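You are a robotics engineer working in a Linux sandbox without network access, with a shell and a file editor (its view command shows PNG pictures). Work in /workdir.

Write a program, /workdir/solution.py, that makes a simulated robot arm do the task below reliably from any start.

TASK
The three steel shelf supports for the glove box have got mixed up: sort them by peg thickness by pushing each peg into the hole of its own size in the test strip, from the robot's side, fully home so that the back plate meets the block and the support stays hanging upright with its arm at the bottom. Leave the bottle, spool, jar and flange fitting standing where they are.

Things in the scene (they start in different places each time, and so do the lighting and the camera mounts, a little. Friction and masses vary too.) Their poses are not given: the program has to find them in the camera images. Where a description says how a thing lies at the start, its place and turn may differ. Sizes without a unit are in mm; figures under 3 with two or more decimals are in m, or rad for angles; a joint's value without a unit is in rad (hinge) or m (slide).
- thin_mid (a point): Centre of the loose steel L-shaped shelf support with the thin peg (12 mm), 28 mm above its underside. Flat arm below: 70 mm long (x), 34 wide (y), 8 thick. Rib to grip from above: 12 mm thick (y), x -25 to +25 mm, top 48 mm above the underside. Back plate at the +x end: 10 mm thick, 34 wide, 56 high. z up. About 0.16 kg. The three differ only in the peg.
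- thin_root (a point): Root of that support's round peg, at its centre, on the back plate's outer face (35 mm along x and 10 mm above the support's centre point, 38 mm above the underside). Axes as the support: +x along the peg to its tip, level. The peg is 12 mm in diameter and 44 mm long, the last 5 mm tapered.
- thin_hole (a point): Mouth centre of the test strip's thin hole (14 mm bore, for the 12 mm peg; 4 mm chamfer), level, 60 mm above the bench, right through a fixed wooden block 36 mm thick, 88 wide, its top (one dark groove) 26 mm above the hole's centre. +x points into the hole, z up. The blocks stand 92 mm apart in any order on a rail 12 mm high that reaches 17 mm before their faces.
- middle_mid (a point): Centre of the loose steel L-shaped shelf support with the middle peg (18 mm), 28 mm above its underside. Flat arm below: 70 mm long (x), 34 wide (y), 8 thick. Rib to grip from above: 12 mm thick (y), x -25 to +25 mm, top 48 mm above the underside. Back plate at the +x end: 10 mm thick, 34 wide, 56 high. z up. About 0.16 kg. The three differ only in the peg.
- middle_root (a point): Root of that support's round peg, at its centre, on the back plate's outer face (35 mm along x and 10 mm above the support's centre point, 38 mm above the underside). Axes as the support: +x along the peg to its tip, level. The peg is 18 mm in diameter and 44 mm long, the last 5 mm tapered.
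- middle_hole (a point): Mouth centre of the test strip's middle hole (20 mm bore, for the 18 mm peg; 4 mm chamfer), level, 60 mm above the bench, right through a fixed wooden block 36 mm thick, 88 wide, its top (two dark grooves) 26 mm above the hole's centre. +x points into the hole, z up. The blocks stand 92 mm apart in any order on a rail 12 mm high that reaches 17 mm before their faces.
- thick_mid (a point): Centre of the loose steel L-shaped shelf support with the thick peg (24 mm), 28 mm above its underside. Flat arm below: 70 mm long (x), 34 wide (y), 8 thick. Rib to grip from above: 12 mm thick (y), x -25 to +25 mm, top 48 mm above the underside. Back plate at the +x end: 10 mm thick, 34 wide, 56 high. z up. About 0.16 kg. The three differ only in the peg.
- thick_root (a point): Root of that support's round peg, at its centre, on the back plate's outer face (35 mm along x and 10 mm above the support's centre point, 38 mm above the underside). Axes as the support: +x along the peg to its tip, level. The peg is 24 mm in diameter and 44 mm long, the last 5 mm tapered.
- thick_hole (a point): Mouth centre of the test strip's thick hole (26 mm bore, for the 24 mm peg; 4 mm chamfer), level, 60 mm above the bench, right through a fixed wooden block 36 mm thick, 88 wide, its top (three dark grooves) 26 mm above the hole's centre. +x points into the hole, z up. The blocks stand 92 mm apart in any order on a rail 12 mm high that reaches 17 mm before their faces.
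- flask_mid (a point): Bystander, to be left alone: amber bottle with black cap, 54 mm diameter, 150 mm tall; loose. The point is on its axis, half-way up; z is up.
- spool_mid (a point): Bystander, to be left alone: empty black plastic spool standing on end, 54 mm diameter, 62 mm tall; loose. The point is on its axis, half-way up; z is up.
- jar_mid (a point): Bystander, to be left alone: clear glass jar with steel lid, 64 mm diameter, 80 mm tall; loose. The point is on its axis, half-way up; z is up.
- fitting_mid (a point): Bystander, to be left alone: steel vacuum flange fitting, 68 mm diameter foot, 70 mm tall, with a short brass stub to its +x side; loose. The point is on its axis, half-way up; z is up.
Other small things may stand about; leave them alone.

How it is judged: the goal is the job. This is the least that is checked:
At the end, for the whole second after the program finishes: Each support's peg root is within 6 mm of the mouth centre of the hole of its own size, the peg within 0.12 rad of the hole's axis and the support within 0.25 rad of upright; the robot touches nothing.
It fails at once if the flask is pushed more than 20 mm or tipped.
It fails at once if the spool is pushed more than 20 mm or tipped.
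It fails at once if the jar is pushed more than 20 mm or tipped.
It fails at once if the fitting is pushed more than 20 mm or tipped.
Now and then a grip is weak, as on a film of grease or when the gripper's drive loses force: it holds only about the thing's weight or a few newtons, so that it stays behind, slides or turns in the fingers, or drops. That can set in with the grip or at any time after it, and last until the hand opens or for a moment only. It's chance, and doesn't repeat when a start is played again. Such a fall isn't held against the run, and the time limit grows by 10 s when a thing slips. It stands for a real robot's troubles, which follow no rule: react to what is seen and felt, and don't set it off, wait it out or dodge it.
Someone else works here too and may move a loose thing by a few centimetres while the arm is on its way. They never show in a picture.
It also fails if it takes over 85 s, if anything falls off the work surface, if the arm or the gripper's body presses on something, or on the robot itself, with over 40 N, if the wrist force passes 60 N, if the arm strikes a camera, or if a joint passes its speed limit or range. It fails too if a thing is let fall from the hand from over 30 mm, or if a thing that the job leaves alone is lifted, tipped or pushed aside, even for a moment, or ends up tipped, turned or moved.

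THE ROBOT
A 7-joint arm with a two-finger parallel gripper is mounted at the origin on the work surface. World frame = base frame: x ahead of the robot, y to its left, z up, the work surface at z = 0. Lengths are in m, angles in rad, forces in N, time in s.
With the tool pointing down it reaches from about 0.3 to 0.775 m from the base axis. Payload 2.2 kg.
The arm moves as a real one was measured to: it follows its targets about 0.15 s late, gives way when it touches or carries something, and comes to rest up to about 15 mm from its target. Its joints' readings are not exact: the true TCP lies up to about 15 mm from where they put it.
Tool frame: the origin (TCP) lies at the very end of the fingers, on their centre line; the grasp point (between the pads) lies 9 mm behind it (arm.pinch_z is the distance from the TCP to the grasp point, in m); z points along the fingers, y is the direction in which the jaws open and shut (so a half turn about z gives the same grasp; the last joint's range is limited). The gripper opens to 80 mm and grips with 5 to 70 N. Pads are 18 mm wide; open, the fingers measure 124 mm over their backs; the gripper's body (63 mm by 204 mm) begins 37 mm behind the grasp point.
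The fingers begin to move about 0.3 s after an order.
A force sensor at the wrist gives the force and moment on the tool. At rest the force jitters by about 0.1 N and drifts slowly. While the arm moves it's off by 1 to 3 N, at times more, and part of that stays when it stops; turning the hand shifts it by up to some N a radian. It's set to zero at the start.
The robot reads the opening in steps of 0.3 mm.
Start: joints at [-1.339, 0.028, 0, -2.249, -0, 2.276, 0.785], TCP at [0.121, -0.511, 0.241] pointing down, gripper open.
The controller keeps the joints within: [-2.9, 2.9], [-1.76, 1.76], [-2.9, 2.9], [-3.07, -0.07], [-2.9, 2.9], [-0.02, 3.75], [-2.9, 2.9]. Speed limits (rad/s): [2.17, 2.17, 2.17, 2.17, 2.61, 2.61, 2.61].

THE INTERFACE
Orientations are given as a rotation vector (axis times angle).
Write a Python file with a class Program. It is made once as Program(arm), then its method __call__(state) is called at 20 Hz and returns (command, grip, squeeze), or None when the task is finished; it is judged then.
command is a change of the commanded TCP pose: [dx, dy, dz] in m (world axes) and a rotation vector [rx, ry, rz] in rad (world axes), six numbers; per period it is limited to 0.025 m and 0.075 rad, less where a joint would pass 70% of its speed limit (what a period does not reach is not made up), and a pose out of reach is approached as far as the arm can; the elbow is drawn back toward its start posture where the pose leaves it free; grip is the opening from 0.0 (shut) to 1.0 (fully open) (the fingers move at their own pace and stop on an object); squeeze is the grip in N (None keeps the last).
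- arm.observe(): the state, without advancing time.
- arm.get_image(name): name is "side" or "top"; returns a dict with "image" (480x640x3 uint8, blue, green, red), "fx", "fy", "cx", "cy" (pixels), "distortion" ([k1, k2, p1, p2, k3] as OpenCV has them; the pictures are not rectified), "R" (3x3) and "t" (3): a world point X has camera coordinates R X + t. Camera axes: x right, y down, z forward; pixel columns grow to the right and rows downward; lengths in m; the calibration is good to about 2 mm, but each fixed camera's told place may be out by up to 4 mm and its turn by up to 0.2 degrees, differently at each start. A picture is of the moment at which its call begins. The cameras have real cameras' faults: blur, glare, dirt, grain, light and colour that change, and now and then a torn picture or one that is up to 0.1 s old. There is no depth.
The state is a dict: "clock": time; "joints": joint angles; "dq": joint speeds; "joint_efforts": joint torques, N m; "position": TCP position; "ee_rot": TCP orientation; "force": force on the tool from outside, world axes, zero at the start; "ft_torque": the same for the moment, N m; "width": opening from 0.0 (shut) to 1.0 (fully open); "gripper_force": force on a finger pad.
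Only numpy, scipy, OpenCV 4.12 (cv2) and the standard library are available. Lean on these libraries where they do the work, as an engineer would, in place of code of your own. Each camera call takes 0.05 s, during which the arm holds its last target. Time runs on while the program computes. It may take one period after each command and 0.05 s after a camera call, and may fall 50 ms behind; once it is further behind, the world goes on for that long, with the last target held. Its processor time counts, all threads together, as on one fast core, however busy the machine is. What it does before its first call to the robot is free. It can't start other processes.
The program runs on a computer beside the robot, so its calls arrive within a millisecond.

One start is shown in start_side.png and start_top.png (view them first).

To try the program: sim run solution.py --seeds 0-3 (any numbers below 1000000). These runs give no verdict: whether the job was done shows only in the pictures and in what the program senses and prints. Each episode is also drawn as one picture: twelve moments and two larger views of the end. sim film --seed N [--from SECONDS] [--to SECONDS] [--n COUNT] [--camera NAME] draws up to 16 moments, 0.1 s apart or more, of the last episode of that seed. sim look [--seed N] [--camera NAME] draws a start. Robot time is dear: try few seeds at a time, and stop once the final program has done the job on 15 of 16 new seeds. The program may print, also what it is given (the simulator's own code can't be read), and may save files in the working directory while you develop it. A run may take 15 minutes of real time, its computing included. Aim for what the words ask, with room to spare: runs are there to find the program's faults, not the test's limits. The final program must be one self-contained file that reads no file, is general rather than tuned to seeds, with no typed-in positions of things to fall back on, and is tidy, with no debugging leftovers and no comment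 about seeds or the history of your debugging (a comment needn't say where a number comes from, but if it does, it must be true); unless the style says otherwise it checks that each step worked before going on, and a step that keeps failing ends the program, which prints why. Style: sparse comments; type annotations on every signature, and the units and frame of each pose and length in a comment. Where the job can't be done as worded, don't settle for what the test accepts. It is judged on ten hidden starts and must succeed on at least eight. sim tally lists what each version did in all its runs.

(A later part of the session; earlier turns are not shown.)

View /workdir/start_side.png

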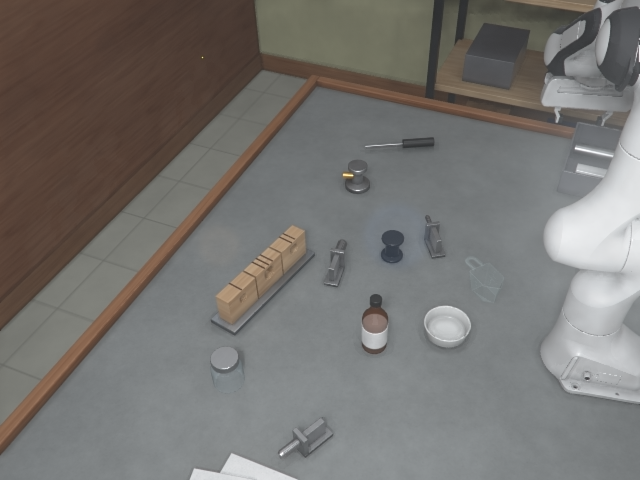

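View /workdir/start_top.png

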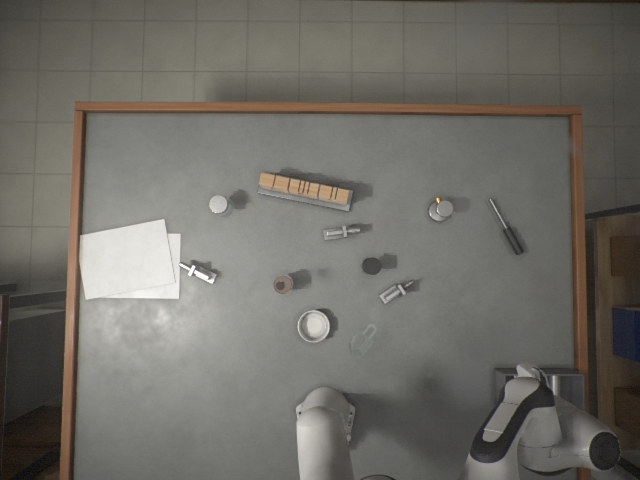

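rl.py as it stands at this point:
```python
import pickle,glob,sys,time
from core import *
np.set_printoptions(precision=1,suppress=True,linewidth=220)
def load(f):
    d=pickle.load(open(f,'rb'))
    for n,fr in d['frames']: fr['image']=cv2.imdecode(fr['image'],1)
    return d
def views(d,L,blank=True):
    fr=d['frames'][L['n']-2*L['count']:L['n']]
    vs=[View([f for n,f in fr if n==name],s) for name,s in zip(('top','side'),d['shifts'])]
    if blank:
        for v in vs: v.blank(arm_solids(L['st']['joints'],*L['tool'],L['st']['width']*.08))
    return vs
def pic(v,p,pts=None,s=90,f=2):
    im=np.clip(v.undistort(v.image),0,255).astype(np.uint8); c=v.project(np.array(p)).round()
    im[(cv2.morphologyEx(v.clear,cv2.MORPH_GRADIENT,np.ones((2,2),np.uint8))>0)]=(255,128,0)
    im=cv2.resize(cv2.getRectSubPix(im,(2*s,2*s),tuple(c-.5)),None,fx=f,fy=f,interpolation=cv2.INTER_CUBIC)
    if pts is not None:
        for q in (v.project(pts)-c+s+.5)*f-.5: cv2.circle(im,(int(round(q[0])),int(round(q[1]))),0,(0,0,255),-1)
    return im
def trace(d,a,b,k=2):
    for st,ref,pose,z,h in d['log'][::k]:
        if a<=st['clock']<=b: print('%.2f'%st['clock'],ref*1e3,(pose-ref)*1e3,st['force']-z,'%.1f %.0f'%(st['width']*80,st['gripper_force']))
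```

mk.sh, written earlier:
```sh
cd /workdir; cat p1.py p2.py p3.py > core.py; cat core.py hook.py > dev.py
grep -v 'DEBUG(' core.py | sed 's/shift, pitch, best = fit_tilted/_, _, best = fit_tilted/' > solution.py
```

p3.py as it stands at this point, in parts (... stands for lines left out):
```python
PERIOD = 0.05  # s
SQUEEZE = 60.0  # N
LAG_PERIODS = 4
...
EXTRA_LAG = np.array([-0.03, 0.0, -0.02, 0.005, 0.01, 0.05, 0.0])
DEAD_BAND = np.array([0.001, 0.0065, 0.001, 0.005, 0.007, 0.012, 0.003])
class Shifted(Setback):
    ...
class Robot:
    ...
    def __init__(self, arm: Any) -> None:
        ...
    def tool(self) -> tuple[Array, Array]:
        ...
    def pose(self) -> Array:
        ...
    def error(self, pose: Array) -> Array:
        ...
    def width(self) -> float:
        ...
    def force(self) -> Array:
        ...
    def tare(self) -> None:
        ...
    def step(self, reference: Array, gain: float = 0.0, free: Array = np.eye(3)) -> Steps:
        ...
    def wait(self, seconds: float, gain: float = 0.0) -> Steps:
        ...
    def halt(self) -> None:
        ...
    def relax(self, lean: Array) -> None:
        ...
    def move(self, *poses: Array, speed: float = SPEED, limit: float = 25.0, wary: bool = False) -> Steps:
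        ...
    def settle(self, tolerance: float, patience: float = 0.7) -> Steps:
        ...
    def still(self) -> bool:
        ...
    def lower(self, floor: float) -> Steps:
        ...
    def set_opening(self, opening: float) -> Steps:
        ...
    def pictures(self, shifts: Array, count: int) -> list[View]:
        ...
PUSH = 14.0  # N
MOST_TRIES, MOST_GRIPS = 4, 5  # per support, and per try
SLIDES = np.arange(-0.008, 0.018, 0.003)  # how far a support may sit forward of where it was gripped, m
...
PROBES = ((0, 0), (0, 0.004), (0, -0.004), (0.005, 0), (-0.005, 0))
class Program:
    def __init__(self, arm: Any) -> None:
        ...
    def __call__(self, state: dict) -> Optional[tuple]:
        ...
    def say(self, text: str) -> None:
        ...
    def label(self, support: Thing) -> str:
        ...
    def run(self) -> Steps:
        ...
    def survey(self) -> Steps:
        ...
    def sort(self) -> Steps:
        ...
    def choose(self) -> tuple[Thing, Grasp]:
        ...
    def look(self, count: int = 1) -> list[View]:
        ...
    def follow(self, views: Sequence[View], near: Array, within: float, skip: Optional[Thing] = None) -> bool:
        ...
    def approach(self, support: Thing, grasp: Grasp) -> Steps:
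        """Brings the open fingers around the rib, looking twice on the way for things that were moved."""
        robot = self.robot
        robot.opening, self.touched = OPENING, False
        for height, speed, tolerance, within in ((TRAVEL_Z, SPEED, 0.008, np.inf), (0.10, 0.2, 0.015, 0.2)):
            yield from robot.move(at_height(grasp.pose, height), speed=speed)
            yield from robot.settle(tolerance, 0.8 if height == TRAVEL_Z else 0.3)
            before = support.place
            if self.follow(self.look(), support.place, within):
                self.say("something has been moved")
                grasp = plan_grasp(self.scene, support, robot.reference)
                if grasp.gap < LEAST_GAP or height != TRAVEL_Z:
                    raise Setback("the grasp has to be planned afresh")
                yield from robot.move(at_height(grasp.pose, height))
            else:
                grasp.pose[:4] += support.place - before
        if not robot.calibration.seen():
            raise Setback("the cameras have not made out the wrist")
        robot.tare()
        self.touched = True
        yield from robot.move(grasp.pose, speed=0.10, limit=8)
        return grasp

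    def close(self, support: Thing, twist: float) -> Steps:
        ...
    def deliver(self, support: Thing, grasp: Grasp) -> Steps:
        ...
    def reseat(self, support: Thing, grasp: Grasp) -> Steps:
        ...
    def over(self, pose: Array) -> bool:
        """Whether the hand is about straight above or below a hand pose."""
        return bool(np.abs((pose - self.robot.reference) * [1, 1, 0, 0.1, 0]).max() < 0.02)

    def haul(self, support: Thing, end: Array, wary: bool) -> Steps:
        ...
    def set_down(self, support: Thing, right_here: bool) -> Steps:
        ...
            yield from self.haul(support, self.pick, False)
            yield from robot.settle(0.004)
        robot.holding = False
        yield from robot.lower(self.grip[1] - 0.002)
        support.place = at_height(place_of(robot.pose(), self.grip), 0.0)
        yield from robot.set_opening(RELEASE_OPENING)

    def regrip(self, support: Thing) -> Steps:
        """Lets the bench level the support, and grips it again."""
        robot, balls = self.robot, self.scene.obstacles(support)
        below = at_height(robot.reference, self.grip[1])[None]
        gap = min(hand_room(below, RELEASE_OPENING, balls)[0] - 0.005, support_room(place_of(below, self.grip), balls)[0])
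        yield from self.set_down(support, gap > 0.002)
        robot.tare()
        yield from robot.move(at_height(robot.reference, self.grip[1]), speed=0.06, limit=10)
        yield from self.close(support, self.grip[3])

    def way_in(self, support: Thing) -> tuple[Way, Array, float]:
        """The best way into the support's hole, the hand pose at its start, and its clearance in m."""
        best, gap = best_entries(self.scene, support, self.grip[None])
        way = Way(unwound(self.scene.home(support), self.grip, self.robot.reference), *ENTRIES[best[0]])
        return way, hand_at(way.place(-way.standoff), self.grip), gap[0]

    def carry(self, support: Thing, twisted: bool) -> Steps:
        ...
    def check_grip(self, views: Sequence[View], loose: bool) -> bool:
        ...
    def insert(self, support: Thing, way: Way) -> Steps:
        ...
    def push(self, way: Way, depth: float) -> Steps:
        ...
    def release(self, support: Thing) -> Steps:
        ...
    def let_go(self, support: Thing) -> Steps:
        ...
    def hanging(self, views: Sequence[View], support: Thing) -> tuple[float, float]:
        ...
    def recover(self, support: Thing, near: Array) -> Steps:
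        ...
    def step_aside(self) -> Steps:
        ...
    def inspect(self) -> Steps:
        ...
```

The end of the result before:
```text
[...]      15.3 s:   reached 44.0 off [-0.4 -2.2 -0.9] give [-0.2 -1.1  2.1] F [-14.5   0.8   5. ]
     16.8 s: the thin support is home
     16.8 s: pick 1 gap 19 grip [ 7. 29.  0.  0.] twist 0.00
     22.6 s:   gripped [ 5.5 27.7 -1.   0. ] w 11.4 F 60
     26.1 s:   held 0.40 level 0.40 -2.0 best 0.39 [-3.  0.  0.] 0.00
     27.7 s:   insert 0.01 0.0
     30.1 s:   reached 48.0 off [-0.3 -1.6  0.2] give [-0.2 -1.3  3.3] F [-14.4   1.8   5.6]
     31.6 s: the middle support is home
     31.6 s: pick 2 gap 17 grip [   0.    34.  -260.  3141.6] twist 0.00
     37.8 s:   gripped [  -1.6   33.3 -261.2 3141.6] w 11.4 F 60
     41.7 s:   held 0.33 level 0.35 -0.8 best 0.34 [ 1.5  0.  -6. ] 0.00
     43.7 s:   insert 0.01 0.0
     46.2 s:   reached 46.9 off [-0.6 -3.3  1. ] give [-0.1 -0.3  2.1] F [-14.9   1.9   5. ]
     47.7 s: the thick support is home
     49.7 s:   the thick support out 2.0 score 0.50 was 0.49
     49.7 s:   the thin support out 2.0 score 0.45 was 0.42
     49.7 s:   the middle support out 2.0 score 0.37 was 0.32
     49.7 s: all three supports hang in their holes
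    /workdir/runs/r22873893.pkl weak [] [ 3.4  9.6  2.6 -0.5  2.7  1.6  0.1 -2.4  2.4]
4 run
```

```bash
cd /workdir && ls -t pics/film* | head -4; python3 -c "
from rl import *
d=load('runs/r22901449.pkl');trace(d,39.4,52.5,4)"; cp $(ls -t pics/film*_11.png | head -1) pics/a.png; sim film --seed 14 --from 43 --to 52 --n 16 --camera side
```

View /workdir/pics/a.png

```text
pics/film_72_15.png
pics/film_72_14.png
pics/film_72_11.png
pics/film_72_8.png
39.52 [ 566.3  374.4  137.9 2301.3    0. ] [ 2.3  6.5 -1.  22.  -1.3] [0.1 0.1 0.4] 11.4 60
39.72 [ 567.7  346.3  137.9 2157.     0.3] [ -0.7  29.4  -4.1 153.9  -2.9] [ 0.3  1.1 -0.6] 11.4 60
39.92 [ 570.2  297.9  137.9 1908.6    0.6] [  1.7  52.6  -6.4 290.5   1.8] [ 0.2  2.1 -0.9] 11.8 42
40.12 [ 572.8  247.9  137.9 1652.2    1. ] [  5.8  53.4  -7.2 325.4   7.6] [ 0.  -0.  -0.7] 11.8 41
40.32 [ 575.3  197.9  137.9 1395.8    1.4] [  5.6  50.6  -6.  330.5  12.1] [-1.2  1.  -1. ] 11.8 41
40.52 [ 577.9  148.   137.9 1139.4    1.6] [  3.9  50.3  -5.5 332.1  16.7] [-0.7  1.1 -0.2] 11.8 41
40.72 [580.5  98.  137.9 883.    1.7] [  3.1  49.3  -5.3 332.5  20.4] [ 0.3 -0.3 -1. ] 11.8 41
40.92 [583.   48.  137.9 626.6   1.7] [  2.1  48.8  -5.  332.9  22.6] [ 0.7  0.9 -0.3] 11.8 41
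41.12 [585.6  -2.  137.9 370.2   1.7] [  1.   48.7  -4.6 333.2  24.2] [-0.2  0.5 -0.1] 11.8 41
41.32 [587.4 -36.3 137.9 194.    1.7] [ -1.6  33.3  -5.1 256.   26.3] [ 0.3  0.3 -1.4] 11.8 41
41.52 [587.8 -45.7 137.9 145.9   1.7] [ -2.9   5.6  -4.  112.8  22.5] [ 0.4 -0.9 -1.3] 11.8 41
41.72 [587.8 -45.7 137.9 145.9   1.7] [-3.7 -4.7 -4.1 35.7 22. ] [ 0.  -1.  -0.9] 11.8 41
41.92 [587.8 -45.7 137.9 145.9   1.7] [-0.8  1.2 -4.  15.8 12.6] [ 0.4  0.4 -1.2] 11.8 41
42.12 [587.8 -45.7 137.9 145.9   1.7] [ 1.9  2.  -2.7  0.   1.1] [-0.  -0.1 -0.9] 11.8 41
42.59 [587.8 -45.7 135.8 145.9   1.7] [  3.    0.6   3.1 -10.3  -6.4] [0.2 0.1 0.1] 11.8 41
42.79 [587.8 -45.7 122.9 145.9   1.7] [  3.4   0.8  14.7  -7.9 -11.1] [ 0.7 -0.2  0.3] 11.8 41
42.99 [587.8 -45.7 100.7 145.9   1.7] [-1.7  0.4 25.3 -4.2 -9. ] [ 0.  -0.3  1. ] 11.8 41
43.19 [587.8 -45.7  77.7 145.9   1.7] [-2.9  0.5 27.1 -1.1 -7.2] [-0.1 -0.5 -0.2] 11.8 41
43.39 [587.8 -45.7  59.1 145.9   1.7] [-3.7  0.3 20.1  0.5 -6.5] [ 0.1 -0.  -1.1] 11.8 41
43.59 [587.8 -45.7  51.9 145.9   1.7] [-1.   0.2  9.2  0.9 -6.2] [ 0.5 -0.1  0.3] 11.8 41
43.79 [587.8 -45.7  61.5 145.9   1.7] [ 1.2 -0.3 -9.3  1.  -1.3] [ 0.1 -0.  -0.7] 11.8 41
43.99 [587.8 -45.7  94.9 145.9   1.7] [  3.2  -0.8 -39.1   4.5  -4.6] [-0.2 -0.2 -1.2] 11.8 41
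44.19 [587.8 -45.7 128.4 145.9   1.7] [  6.7   0.  -43.7   3.7  -5.7] [-0.1 -0.6 -1.1] 11.8 41
44.39 [587.8 -45.7 137.9 145.9   1.7] [  7.5  -0.2 -10.3   1.2  -7.2] [ 0.4 -0.1  1.3] 11.8 41
44.59 [587.  -30.1 137.9 226.    1.7] [  5.4 -15.8   2.7 -77.3  -7.9] [-0.2 -0.2  0.8] 11.8 41
44.79 [585.   10.5 137.9 434.3   1.7] [   4.5  -42.5   -1.1 -237.7    2.7] [-0.5 -1.7  0.6] 11.8 41
44.99 [582.4  60.5 137.9 690.7   1.7] [   6.3  -52.4   -3.3 -317.5    5.5] [-1.2 -0.6  1.1] 11.8 41
45.19 [579.8 110.5 137.9 947.1   1.7] [   5.6  -49.5   -3.5 -326.2    2.5] [ 0.5  0.2 -0.3] 11.8 41
45.39 [ 577.3  160.5  137.9 1203.5    1.7] [   1.1  -49.6   -2.9 -325.9   -1.8] [ 0.2 -1.1  0.9] 11.8 41
45.59 [ 574.7  210.4  137.9 1459.9    1.7] [  -2.7  -51.1   -0.7 -325.2   -9.8] [-0.5  0.3  1. ] 11.8 41
45.79 [ 572.1  260.4  137.9 1716.3    1.7] [  -2.2  -51.1   -0.5 -324.3  -18.6] [0.4 0.7 1.3] 11.8 41
45.99 [ 569.6  310.4  137.9 1972.7    1.7] [  -2.6  -51.6   -1.2 -323.8  -18.8] [-0.  -0.2  0.9] 11.8 41
46.19 [ 567.2  355.7  137.9 2205.1    1.7] [  -3.4  -48.    -0.7 -299.4  -16.8] [ 0.6 -0.1  0.6] 11.8 41
46.39 [ 566.1  377.5  137.9 2317.3    1.7] [  -5.2  -24.1   -0.9 -177.4  -15.5] [ 0.7  0.5 -0.1] 11.8 41
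46.59 [ 566.   379.1  137.9 2325.3    1.7] [ -5.   -0.6  -3.1 -51.7 -16.1] [ 0.1  1.  -0.1] 11.8 41
46.79 [ 566.   379.1  137.9 2325.3    1.7] [ -1.7   0.8  -3.7 -15.8 -12.9] [ 0.2 -0.1 -0.1] 11.8 41
46.99 [ 566.   379.1  137.9 2325.3    1.7] [ 1.8 -1.9 -1.2 -0.1 -0.3] [ 0.4 -0.3 -0.1] 11.8 41
47.19 [ 566.   379.1  130.9 2325.3    1.7] [ 1.5 -0.3  6.8  8.9 11.6] [-0.   0.2  0.1] 11.8 41
47.39 [ 566.   379.1  102.9 2325.3    1.7] [ 0.5 -0.8 30.9  8.7 15.4] [-0.3 -0.5  1.9] 11.8 41
47.59 [ 566.   379.1   74.9 2325.3    1.7] [-2.2 -3.4 31.1  8.3 13.1] [-0.1 -0.2  0.8] 11.8 41
47.79 [ 566.   379.1   58.9 2325.3    1.7] [-3.  -3.7 15.3  8.4 11.3] [-0.3 -0.3 -0.4] 11.8 10
47.99 [ 566.   379.1   46.9 2325.3    1.7] [-1.7 -3.3 12.1  8.2 11.9] [0.2 0.  0.2] 11.8 10
48.19 [ 566.   379.1   34.9 2325.3    1.7] [-1.3 -2.8 15.2  8.6 12.9] [0.  0.1 0.7] 11.8 10
48.39 [ 566.   379.1   25.9 2325.3    1.7] [-1.4 -2.9 11.5  9.  13.3] [-0.1 -0.2 -0. ] 11.8 10
48.59 [ 566.2  376.4   30.8 2325.3    1.7] [ 0.5  0.4  0.1  9.1 13.9] [ 0.3 -0.1  1.9] 11.8 10
48.79 [ 566.2  376.4   30.8 2325.3    1.7] [ 0.5  0.3 -0.2  7.4  9.2] [0.2 0.6 4.7] 11.8 10
48.99 [ 566.2  376.4   30.8 2325.3    1.7] [ 0.7 -0.4 -0.5  7.   8.8] [ 0.1 -0.1 -0.7] 20.7 0
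49.19 [ 566.2  376.4   29.9 2325.3    1.7] [ 0.4 -0.2  0.   6.3  8. ] [ 0.1  0.1 -0.6] 21.9 0
49.39 [ 566.2  376.4   29.9 2325.3    1.7] [ 0.8  0.4 -0.9  4.3  5. ] [ 0.1 -0.  -0.8] 21.9 0
49.59 [ 566.2  376.4   29.9 2325.3    1.7] [ 1.5  0.8 -1.3  2.6  2.8] [ 0.1 -0.  -0.7] 21.9 0
49.79 [ 566.2  376.4   29.9 2325.3    1.7] [ 1.5  0.8 -1.6  2.1  2. ] [ 0.1 -0.1 -0.7] 19.7 0
49.99 [ 566.2  376.4   29.9 2325.3    1.7] [ 1.6  1.  -1.7  2.   2.1] [-0.5 -0.8  1.2] 11.4 60
50.19 [ 567.8  377.5   25.3 2327.3    3.6] [ 0.1  0.   3.   0.1 -0. ] [-0.3 -0.   0.6] 11.8 10
50.39 [ 568.4  377.7   28.2 2327.3    3.6] [ 0.   0.  -0.   2.3  3. ] [-0.4 -0.2  2.9] 11.8 10
50.59 [ 568.4  377.7   28.2 2327.3    3.6] [ 0.   0.  -0.   2.   0.5] [-0.5  0.1  2.6] 11.8 10
50.79 [ 568.4  377.7   28.2 2327.3    3.6] [ 0.3 -0.6 -0.3  1.3  1.7] [ 0.4  0.1 -0.6] 21.6 0
50.99 [ 568.4  377.7   28.3 2327.3    3.6] [ 0.1 -0.4 -0.4  1.   1.3] [ 0.1  0.1 -0.9] 21.9 0
51.19 [ 568.4  377.7   28.3 2327.3    3.6] [-0.  -0.2 -0.5  0.7  0.4] [ 0.2  0.  -1.1] 21.9 0
51.39 [ 568.4  377.7   28.3 2327.3    3.6] [-0.1 -0.2 -0.5  0.4 -0. ] [ 0.3 -0.1 -1.1] 21.9 0
51.59 [ 568.4  377.7   28.3 2327.3    3.6] [-0.1 -0.2 -0.6  0.4 -0.1] [ 0.5 -0.2  0.2] 11.8 58
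51.79 [ 568.4  377.7   29.7 2327.3    3.6] [-0.1 -0.2 -2.   0.4 -0.3] [-0.2 -0.3  1.3] 11.4 60
51.99 [ 568.4  377.7   49.2 2327.3    3.6] [ -0.1  -0.1 -21.3   0.   -0.8] [ 0.2 -0.2 -3.1] 11.4 60
52.19 [ 568.4  377.7   86.9 2327.3    3.6] [  3.7   2.5 -48.3  -0.1   0.8] [-0.2 -0.  -4.9] 11.4 60
52.39 [ 568.4  377.7  121.7 2327.3    3.6] [  8.2   5.1 -43.7   0.1   4.4] [ 1.3  1.3 -2.5] 11.4 60
picture: /workdir/pics/part_0_14.png
```

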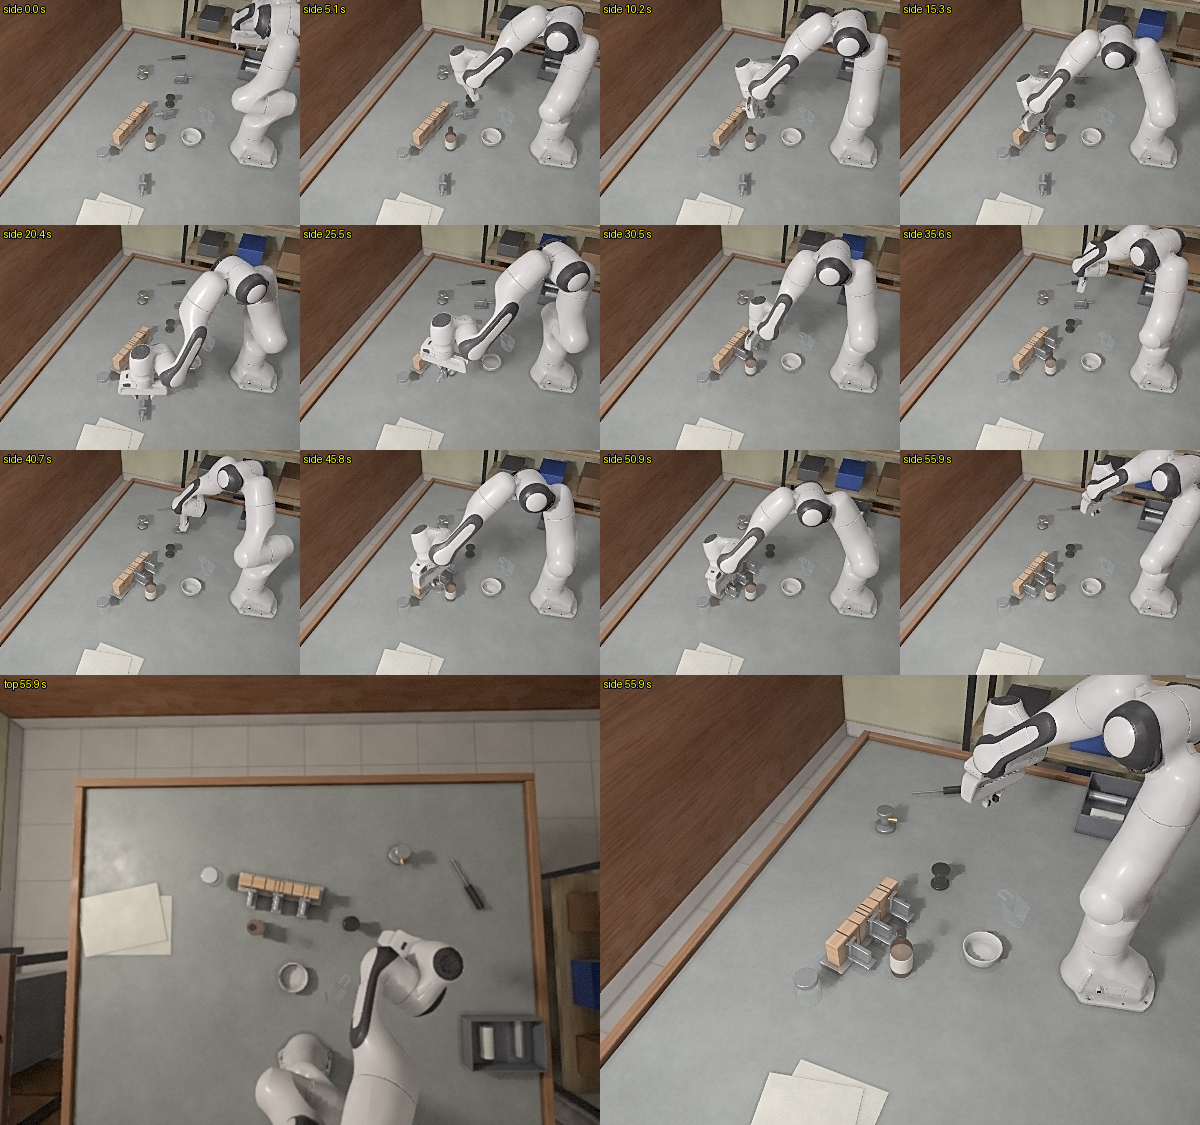

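```bash
cd /workdir && python3 -c "
from rl import *
d=pickle.load(open('runs/r22901449.pkl','rb'));trace(d,49.6,50.3,1);trace(d,51.4,51.9,1)
for f in glob.glob('runs/*.pkl')+glob.glob('old/r22[056]*.pkl'):
    d=pickle.load(open(f,'rb')); out=[];last=60
    for l in d['log']:
        g=l[0]['gripper_force']
        if l[4] and g<57 and abs(g-last)>3: out.append('%.1f:%.0f'%(l[0]['clock'],g))
        last=g if l[4] else 60
    print(f,' '.join(out))
"
```

```text
49.64 [ 566.2  376.4   29.9 2325.3    1.7] [ 1.5  0.8 -1.4  2.4  2.4] [-0.  -0.2 -0.7] 21.9 0
49.69 [ 566.2  376.4   29.9 2325.3    1.7] [ 1.5  0.8 -1.5  2.2  2.2] [-0.1 -0.2 -0.7] 21.9 0
49.74 [ 566.2  376.4   29.9 2325.3    1.7] [ 1.5  0.8 -1.6  2.1  2.1] [ 0.1 -0.1 -0.8] 21.9 0
49.79 [ 566.2  376.4   29.9 2325.3    1.7] [ 1.5  0.8 -1.6  2.1  2. ] [ 0.1 -0.1 -0.7] 19.7 0
49.84 [ 566.2  376.4   29.9 2325.3    1.7] [ 1.5  0.9 -1.6  2.   2. ] [ 0.  -0.3 -0.7] 15.9 0
49.89 [ 566.2  376.4   29.9 2325.3    1.7] [ 1.5  0.9 -1.6  2.1  2.1] [-0.2  0.   3.1] 11.8 59
49.94 [ 566.2  376.4   29.9 2325.3    1.7] [ 1.6  1.  -1.6  2.   2.1] [-0.  -0.1 -1.2] 11.4 60
49.99 [ 566.2  376.4   29.9 2325.3    1.7] [ 1.6  1.  -1.7  2.   2.1] [-0.5 -0.8  1.2] 11.4 60
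50.04 [ 566.2  376.4   29.9 2325.3    1.7] [ 1.6  1.  -1.7  2.   2. ] [-0.5 -0.7  1.6] 11.4 60
50.09 [ 567.8  377.5   25.3 2327.3    3.6] [0. 0. 3. 0. 0.] [ 0.1  0.2 -0.1] 11.8 19
50.14 [ 567.8  377.5   25.3 2327.3    3.6] [ 0.  -0.   3.  -0.  -0.1] [-0.2 -0.1  0.6] 11.8 10
50.19 [ 567.8  377.5   25.3 2327.3    3.6] [ 0.1  0.   3.   0.1 -0. ] [-0.3 -0.   0.6] 11.8 10
50.24 [ 567.8  377.5   25.3 2327.3    3.6] [0.4 0.1 2.9 0.9 1. ] [-0.1  0.1  1.7] 11.8 10
50.29 [ 568.4  377.7   28.2 2327.3    3.6] [0.  0.  0.  1.5 2. ] [-0.2  0.2  1.6] 11.8 10
51.44 [ 568.4  377.7   28.3 2327.3    3.6] [-0.1 -0.2 -0.5  0.4 -0.1] [ 0.2 -0.1 -1. ] 21.9 0
51.49 [ 568.4  377.7   28.3 2327.3    3.6] [-0.1 -0.2 -0.6  0.4 -0.1] [ 0.3  0.  -0.8] 19.7 0
51.54 [ 568.4  377.7   28.3 2327.3    3.6] [-0.1 -0.2 -0.6  0.4 -0.1] [ 0.4  0.1 -1. ] 15.9 0
51.59 [ 568.4  377.7   28.3 2327.3    3.6] [-0.1 -0.2 -0.6  0.4 -0.1] [ 0.5 -0.2  0.2] 11.8 58
51.64 [ 568.4  377.7   28.3 2327.3    3.6] [-0.1 -0.2 -0.6  0.4 -0.1] [ 0.3 -0.2  0.2] 11.4 60
51.69 [ 568.4  377.7   28.3 2327.3    3.6] [-0.1 -0.2 -0.6  0.4 -0.2] [-0.  -0.2  0.8] 11.4 60
51.74 [ 568.4  377.7   28.3 2327.3    3.6] [-0.1 -0.2 -0.6  0.4 -0.2] [-0.  -0.3  1. ] 11.4 60
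51.79 [ 568.4  377.7   29.7 2327.3    3.6] [-0.1 -0.2 -2.   0.4 -0.3] [-0.2 -0.3  1.3] 11.4 60
51.84 [ 568.4  377.7   32.5 2327.3    3.6] [-0.1 -0.2 -4.8  0.4 -0.3] [-0.2 -0.5  1.5] 11.4 60
51.89 [ 568.4  377.7   36.6 2327.3    3.6] [-0.1 -0.2 -9.   0.4 -0.4] [-0.1 -0.3  0.7] 11.4 60
runs/r22870450.pkl 
runs/r22873893.pkl 
runs/r22873192.pkl 
runs/r22901449.pkl 39.9:53 39.9:42
old/r22640496.pkl 23.6:36 41.8:45 41.9:22
old/r22598407.pkl 40.9:52 40.9:46
old/r22049644.pkl 
old/r22060570.pkl 
old/r22621751.pkl 24.0:34 24.1:31 54.4:16 54.5:10
old/r22080619.pkl 9.5:30 9.5:24
old/r22078311.pkl 24.9:11 24.9:3 30.2:36 34.0:40 34.0:36 41.6:13 41.7:10
old/r22571140.pkl
```

```bash
cd /workdir && python3 - <<'E'
s=open('p3.py').read()
def sub(a,b):
    global s
    assert s.count(a)==1,(a,s.count(a)); s=s.replace(a,b)
a=s.index('    def regrip'); b=s.index('        robot.tare()',a)
s=s[:a]+'''    def regrip(self, support: Thing) -> Steps:
        """Lets the bench level the support, as near by as there is room, and grips it again."""
        robot, balls = self.robot, self.scene.obstacles(support)
        below = at_height(place_of(robot.reference, self.grip), 0.0)
        places = np.array([np.r_[to_world(below, np.array([-back, 0, 0])), below[3]] for back in (0, 0.01, 0.02, 0.03)])
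        poses = hand_at(places, self.grip)
        roomy = np.minimum(hand_room(poses, RELEASE_OPENING, balls) - 0.005, support_room(places, balls)) > 0.002
        if roomy.argmax() > 0 and not self.over(self.pick):
            yield from robot.move(at_height(poses[roomy.argmax()], robot.reference[2]), speed=0.1)
        yield from self.set_down(support, roomy.any())
'''+s[b:]
sub("* [1, 1, 0, 0.1, 0]).max() < 0.02)","* [1, 1, 0, 0.3, 0]).max() < 0.036)")
open('p3.py','w').write(s)
E
sh mk.sh; python3 -c "import dev, solution" && mv runs/*.pkl old/ && sim run dev.py --seeds 22-27 | grep -v drawn
```

```text
seed 22: ran (49.46 s, 3.66 s of it while the program computed)
  peaks (forces smoothed over 0.04 s; joint_speed as a share of its limit): {'wrist_N': 16.57, 'joint_speed': 0.62}
  printed:
      0.2 s: strip [ 656.5 -124.     0.    63.5] holes (1, 0, 2) margin 3.2 2:[ 480. -332.    0.   60.] 1:[ 376.5  375.5    0.  5226. ] 0:[ 479.5  -81.     0.  5256. ]
      0.2 s: pick 0 gap 18 grip [ 7. 34.  0.  0.] twist 0.00
      8.2 s:   gripped [ 8.3 32.9 -8.5  0. ] w 11.4 F 60
     11.2 s:   held 0.36 level 0.37 3.4 best 0.35 [ 4.5  0.  -3. ] 0.00
     12.7 s:   insert 0.01 0.0
     15.2 s:   reached 41.2 off [ 0.2 -3.4 -0.9] give [ 0.1 -1.1  1.7] F [-14.7  -1.7   4.9]
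     16.6 s: the thin support is home
     16.6 s: pick 1 gap 19 grip [ 7. 29.  0.  0.] twist 0.00
     22.9 s:   gripped [ 7.2 28.2 -7.2  0. ] w 11.4 F 60
     26.6 s:   held 0.28 level 0.28 2.2 best 0.28 [ 1.5  0.  -3. ] 0.00
     28.1 s:   insert 0.01 0.0
     30.6 s:   reached 43.3 off [ 0.1 -1.6  0.3] give [ 0.1 -1.1  3.2] F [-15.5  -1.    5.8]
     32.1 s: the middle support is home
     32.1 s: pick 2 gap 19 grip [ 7. 29.  0.  0.] twist 0.00
     37.3 s:   gripped [ 9.1 27.9 -1.8  0. ] w 11.4 F 59
     39.7 s:   held 0.36 level 0.36 -0.2 best 0.35 [ 0.   0.  -1.5] 0.00
     41.7 s:   insert 0.01 0.0
     44.1 s:   reached 44.7 off [ 0.1 -1.4 -0.2] give [ 0.  -0.2  1.8] F [-14.2  -2.2   5.6]
     45.6 s: the thick support is home
     47.4 s:   the thick support out 3.0 score 0.42 was 0.46
     47.4 s:   the middle support out 3.0 score 0.41 was 0.45
     47.4 s:   the thin support out 2.0 score 0.42 was 0.40
     47.4 s: all three supports hang in their holes
    /workdir/runs/r23074654.pkl weak [] [ 5.1  8.2 -0.6  0.7 -1.6  0.8 -0.4 -2.7  0. ]
seed 23: stopped at 85.00 s: out of time (85.0 s, 5.33 s of it while the program computed)
  peaks (forces smoothed over 0.04 s; joint_speed as a share of its limit): {'wrist_N': 13.36, 'joint_speed': 0.7}; upsets: ['thin_support was moved 27 mm at 4.1 s']
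  printed:
      0.2 s: strip [ 624.6   -7.     0.  -158.5] holes (1, 2, 0) margin 2.5 1:[ 454.5  -58.     0.  4652.4] 0:[ 354.   322.5    0.  4470.6] 2:[ 510.5 -282.     0.  2175.3]
      0.2 s: pick 0 gap 25 grip [   7.    29.     0.  3141.6] twist 0.00
      5.3 s: something has been moved
      6.9 s: the thin support: the cameras have not made out the wrist
      8.2 s: pick 0 gap 25 grip [   7.    29.     0.  3141.6] twist 0.00
     13.0 s:   gripped [   6.    26.6    8.8 3141.6] w 11.4 F 60
     16.5 s:   held 0.25 level 0.25 -0.2 best 0.24 [-1.5  0.   0. ] 0.00
     18.5 s:   insert 0.01 0.0
     20.2 s:   reached 4.2 off [ -5.1 -34.1  -0.5] give [0.1 0.6 0.2] F [-11.8   4.3   1. ]
     22.0 s: the thin support: the peg missed the hole; gripping anew
     24.4 s:   gripped [   7.1   27.9   11.7 3141.6] w 11.4 F 60
     26.4 s:   held 0.21 level 0.21 0.4 best 0.21 [-1.5  0.   1.5] 0.00
     28.4 s:   insert 0.01 0.0
     30.1 s:   reached 2.3 off [ -4.8 -30.6   0.2] give [0.  0.3 0.1] F [-11.5   4.    1.2]
     31.8 s:   held 0.17 level 0.18 -9.8 best 0.18 [-12.    0.    1.5] -0.10
     31.8 s: the peg is too thick for that hole: it must be the middle support
     34.4 s:   held 0.32 level 0.32 2.2 best 0.30 [0.  0.  1.5] 0.00
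     36.4 s:   insert 0.01 0.0
     38.1 s:   reached 2.2 off [ -4.4 -28.4  -0.2] give [0.1 0.5 0.2] F [-11.8   4.1   1. ]
     39.7 s: the middle support: the peg missed the hole; gripping anew
     42.1 s:   gripped [  10.6   29.5   19.9 3141.6] w 11.4 F 60
     44.1 s:   held 0.26 level 0.26 4.0 best 0.26 [3. 0. 0.] 0.00
     46.2 s:   insert 0.01 0.0
     47.8 s:   reached 0.1 off [ -4.5 -28.8  -0.5] give [0.1 0.5 0.2] F [-11.5   4.2   1.3]
     49.4 s:   held 0.25 level 0.25 3.4 best 0.24 [ 3.   0.  -1.5] 0.00
     50.6 s:   insert 0.01 0.0
     52.1 s:   reached -0.1 off [ -5.4 -34.8  -0.9] give [0.1 0.3 0.3] F [-11.3   3.7   1.7]
     53.9 s:   held 0.24 level 0.25 3.4 best 0.24 [ 3.   0.  -1.5] 0.00
     53.9 s: the peg is too thick for that hole: it must be the thick support
     56.0 s:   held 0.28 level 0.28 2.8 best 0.28 [3. 0. 0.] 0.00
     58.2 s:   insert 0.01 0.0
     59.8 s:   reached 0.0 off [ -5.  -32.4   0.8] give [0.1 0.5 0.2] F [-11.8   4.3   1.1]
     61.5 s: the thick support: the peg missed the hole; gripping anew
     63.8 s:   gripped [  11.5   31.9   20.7 3141.6] w 11.4 F 60
     63.8 s: the thick support: it keeps shifting in the fingers
     71.3 s:   found [ 357.9  240.9    0.  4349.7] 0.37 was 0.38; hung 31.0 0.06
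     71.3 s: pick 0 gap 21 grip [   7.    29.     0.  3141.6] twist 0.00
     77.7 s: the thin support: the fingers did not close on the rib
     79.6 s:   found [ 457.1  -57.8    0.  4732.4] 0.44 was 0.39; hung 34.0 0.04
     79.6 s: pick 0 gap 18 grip [   7.    29.     0.  3141.6] twist 0.00
     84.7 s:   gripped [   7.3   27.3   -0.4 3141.6] w 11.4 F 60
seed 24: ran (55.77 s, 3.87 s of it while the program computed)
  peaks (forces smoothed over 0.04 s; joint_speed as a share of its limit): {'wrist_N': 16.21, 'joint_speed': 0.63}; upsets: ['thin_support was moved 35 mm at 3.6 s']
  printed:
      0.2 s: strip [646.4  22.9   0.    4.6] holes (0, 1, 2) margin 2.6 2:[ 465.5  206.     0.  3161.6] 0:[ 559.    49.     0.  3645.2] 1:[ 478.5 -385.5    0.  1822.6]
      0.2 s: pick 0 gap 18 grip [   7.    34.     0.  3141.6] twist 0.00
      4.9 s: something has been moved
      8.9 s:   gripped [   5.4   32.     7.5 3141.6] w 11.4 F 60
     12.7 s:   held 0.26 level 0.26 0.4 best 0.25 [0.  0.  1.5] 0.00
     14.7 s:   insert 0.01 0.0
     17.2 s:   reached 45.0 off [-0.  -3.2  0.2] give [ 0.  -1.1  2.4] F [-14.2  -1.    5.3]
     18.7 s: the thin support is home
     18.7 s: pick 1 gap 19 grip [ 7. 29.  0.  0.] twist 0.00
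     24.6 s:   gripped [ 6.3 29.2  2.3  0. ] w 11.4 F 60
     24.7 s: the middle support: the grip has weakened; gripping anew
     26.3 s:   gripped [ 6.8 28.9  3.5  0. ] w 11.4 F 60
     26.4 s: the middle support: the grip has weakened; gripping anew
     28.1 s:   gripped [ 7.2 28.8  3.3  0. ] w 11.4 F 60
     31.3 s:   held 0.24 level 0.24 -0.2 best 0.24 [ 0.   0.  -1.5] 0.00
     32.9 s:   insert 0.01 0.0
     35.5 s:   reached 53.7 off [-0.  -1.5 -1.6] give [ 0.  -0.9  2. ] F [-14.4  -1.4   4.2]
     37.0 s: the middle support is home
     37.0 s: pick 2 gap 8 grip [   7.    29.     0.  3141.6] twist 0.00
     42.0 s:   gripped [   5.1   26.8    2.4 3141.6] w 11.4 F 60
     46.1 s:   held 0.31 level 0.31 -0.2 best 0.29 [ 0.  0. -3.] 0.00
     47.8 s:   insert 0.01 0.0
     50.1 s:   reached 45.0 off [-0.  -2.   0.6] give [ 0.  -0.3  2.3] F [-14.3  -0.9   5.7]
     51.6 s: the thick support is home
     53.7 s:   the thick support out 3.0 score 0.41 was 0.49
     53.7 s:   the thin support out 3.0 score 0.41 was 0.39
     53.7 s:   the middle support out 5.0 score 0.37 was 0.30
     53.7 s: all three supports hang in their holes
    /workdir/runs/r23105901.pkl weak [] [ 5.3  9.3  2.2  0.5  1.5 -0.7 -0.1 -1.4 -1.1]
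seed 25: ran (47.17 s, 3.57 s of it while the program computed)
  peaks (forces smoothed over 0.04 s; joint_speed as a share of its limit): {'wrist_N': 16.42, 'joint_speed': 0.6}
  printed:
      0.2 s: strip [669.3 -58.1   0.  -53.2] holes (2, 0, 1) margin 5.5 1:[455.5 288.    0.   10. ] 2:[ 463.  -289.5    0.  5890.5] 0:[ 422.    11.     0.  6041.4]
      0.2 s: pick 0 gap 17 grip [ 7. 29.  0.  0.] twist 0.00
      8.5 s:   gripped [ 9.  26.5 -1.2  0. ] w 11.4 F 60
     11.0 s:   held 0.38 level 0.38 1.6 best 0.37 [ 1.5  0.  -1.5] 0.00
     12.6 s:   insert 0.01 0.0
     15.1 s:   reached 42.9 off [-0.2 -2.9  0.9] give [-0.  -0.6  3.1] F [-14.6   0.6   5.5]
     16.6 s: the thin support is home
     16.6 s: pick 1 gap 19 grip [ 7. 29.  0.  0.] twist 0.00
     21.8 s:   gripped [ 9.1 27.3 -1.4  0. ] w 11.4 F 60
     24.6 s:   held 0.30 level 0.30 1.0 best 0.29 [1.5 0.  1.5] 0.00
     26.1 s:   insert 0.01 0.0
     28.5 s:   reached 44.3 off [-0.1 -1.8  0.5] give [-0.1 -1.1  2.7] F [-15.2  -0.9   5.7]
     30.0 s: the middle support is home
     30.0 s: pick 2 gap 19 grip [ 7. 29.  0.  0.] twist 0.00
     35.2 s:   gripped [ 9.5 27.3  1.   0. ] w 11.4 F 60
     37.6 s:   held 0.39 level 0.39 1.6 best 0.38 [0.  0.  1.5] -0.10
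     39.2 s:   insert 0.01 0.0
     41.5 s:   reached 41.3 off [-0.1 -2.  -0. ] give [-0.  -0.3  1.9] F [-14.7   0.4   5.5]
     43.0 s: the thick support is home
     45.2 s:   the middle support out 2.0 score 0.33 was 0.37
     45.2 s:   the thick support out 3.0 score 0.42 was 0.36
     45.2 s:   the thin support out 3.0 score 0.39 was 0.32
     45.2 s: all three supports hang in their holes
    /workdir/runs/r23076962.pkl weak [] [ 3.9  7.7  2.7 -2.5 -0.2  0.5 -0.1 -2.3  0.3]
seed 26: ran (48.79 s, 3.29 s of it while the program computed)
  peaks (forces smoothed over 0.04 s; joint_speed as a share of its limit): {'wrist_N': 16.46, 'joint_speed': 0.61}
  printed:
      0.2 s: strip [636.7 -81.7   0.   88.5] holes (1, 2, 0) margin 3.3 1:[ 572.   132.     0.  4722.4] 2:[ 387.5 -315.     0.  3464.3] 0:[ 388.5  226.5    0.  6071.4]
      0.2 s: pick 0 gap 17 grip [ 7. 29.  0.  0.] twist 0.00
      8.5 s:   gripped [ 8.6 26.3 -5.6  0. ] w 11.4 F 60
     11.3 s:   held 0.34 level 0.35 4.0 best 0.34 [3.  0.  1.5] 0.00
     12.9 s:   insert 0.005 0.0
     15.1 s:   reached 42.1 off [ 0.1 -1.3 -1.3] give [ 0.1 -1.4  1.7] F [-14.5  -3.6   4.6]
     16.6 s: the thin support is home
     16.6 s: pick 1 gap 18 grip [ 7. 34.  0.  0.] twist 0.00
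     22.1 s:   gripped [ 5.9 33.   6.9  0. ] w 11.4 F 60
     25.2 s:   held 0.38 level 0.40 3.4 best 0.40 [ 1.5  0.  -1.5] -0.10
     27.1 s:   insert 0.005 0.0
     29.4 s:   reached 41.2 off [ 0.2 -2.4 -0.5] give [ 0.1 -1.   1.8] F [-14.8  -1.8   5.3]
     30.9 s: the middle support is home
     30.9 s: pick 2 gap 11 grip [   7.    34.     0.  3141.6] twist 0.00
     35.8 s:   gripped [   5.7   31.8   -1.7 3141.6] w 11.4 F 60
     39.5 s:   held 0.26 level 0.26 1.0 best 0.26 [0. 0. 0.] -0.10
     41.1 s:   insert 0.006 -0.32
     43.6 s:   reached 42.7 off [ 0.1 -1.1  0.3] give [ 0.1 -0.9  2.6] F [-14.2  -1.4   5.7]
     45.0 s: the thick support is home
     46.7 s:   the middle support out 4.0 score 0.45 was 0.44
     46.7 s:   the thick support out 4.0 score 0.47 was 0.43
     46.7 s:   the thin support out 3.0 score 0.39 was 0.41
     46.7 s: all three supports hang in their holes
    /workdir/runs/r23170090.pkl weak [] [ 3.3  7.2  3.9 -2.5  3.6  3.3  0.2 -0.9  0.8]
seed 27: ran (52.97 s, 3.72 s of it while the program computed)
  peaks (forces smoothed over 0.04 s; joint_speed as a share of its limit): {'wrist_N': 16.64, 'joint_speed': 0.58}; upsets: ['thin_support was moved 32 mm at 3.3 s']
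  printed:
      0.2 s: strip [660.7  23.1   0.  -67.5] holes (0, 2, 1) margin 2.3 1:[ 391.   284.     0.  3756.1] 2:[ 514.    -7.5    0.  4883.3] 0:[ 450.  -181.5    0.  2256.2]
      0.2 s: pick 0 gap 17 grip [ 7. 29.  0.  0.] twist 0.00
      4.9 s: something has been moved
      9.4 s:   gripped [ 4.5 26.4  2.   0. ] w 11.4 F 60
     12.9 s:   held 0.22 level 0.22 -1.4 best 0.22 [-1.5  0.   3. ] 0.00
     14.5 s:   insert 0.006 0.46
     17.1 s:   reached 47.2 off [-0.1 -1.4  0.4] give [-0.1 -0.9  3.1] F [-14.8   0.2   6. ]
     18.6 s: the thin support is home
     18.6 s: pick 1 gap 18 grip [   7.    34.     0.  3141.6] twist 0.00
     24.0 s:   gripped [   5.3   31.5    4.9 3141.6] w 11.4 F 60
     27.5 s:   held 0.28 level 0.28 -2.0 best 0.28 [-1.5  0.  -3. ] 0.00
     29.2 s:   insert 0.01 0.0
     31.7 s:   reached 48.7 off [-0.1 -1.4  1.4] give [0.  0.  3.7] F [-14.5   0.3   6.1]
     33.1 s: the middle support is home
     33.1 s: pick 2 gap 19 grip [   7.    29.     0.  3141.6] twist 0.00
     39.2 s:   gripped [   6.8   27.1   -6.4 3141.6] w 11.8 F 51
     39.2 s: the thick support: the grip has weakened; gripping anew
     40.9 s:   gripped [   6.5   27.2  -11.4 3141.6] w 11.4 F 60
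     43.6 s:   held 0.25 level 0.25 2.2 best 0.25 [ 3.  0. -3.] 0.00
     45.1 s:   insert 0.01 0.0
     47.5 s:   reached 43.5 off [-0.1 -1.6  0.5] give [0.  0.2 2.4] F [-14.2   0.9   5.7]
     49.0 s: the thick support is home
     51.0 s:   the middle support out 2.0 score 0.40 was 0.43
     51.0 s:   the thick support out 2.0 score 0.45 was 0.34
     51.0 s:   the thin support out 2.0 score 0.44 was 0.32
     51.0 s: all three supports hang in their holes
    /workdir/runs/r23181367.pkl weak [] [ 4.8  7.7  2.5 -0.6 -1.3  1.5  0.2 -1.  -0.1]
6 run
```

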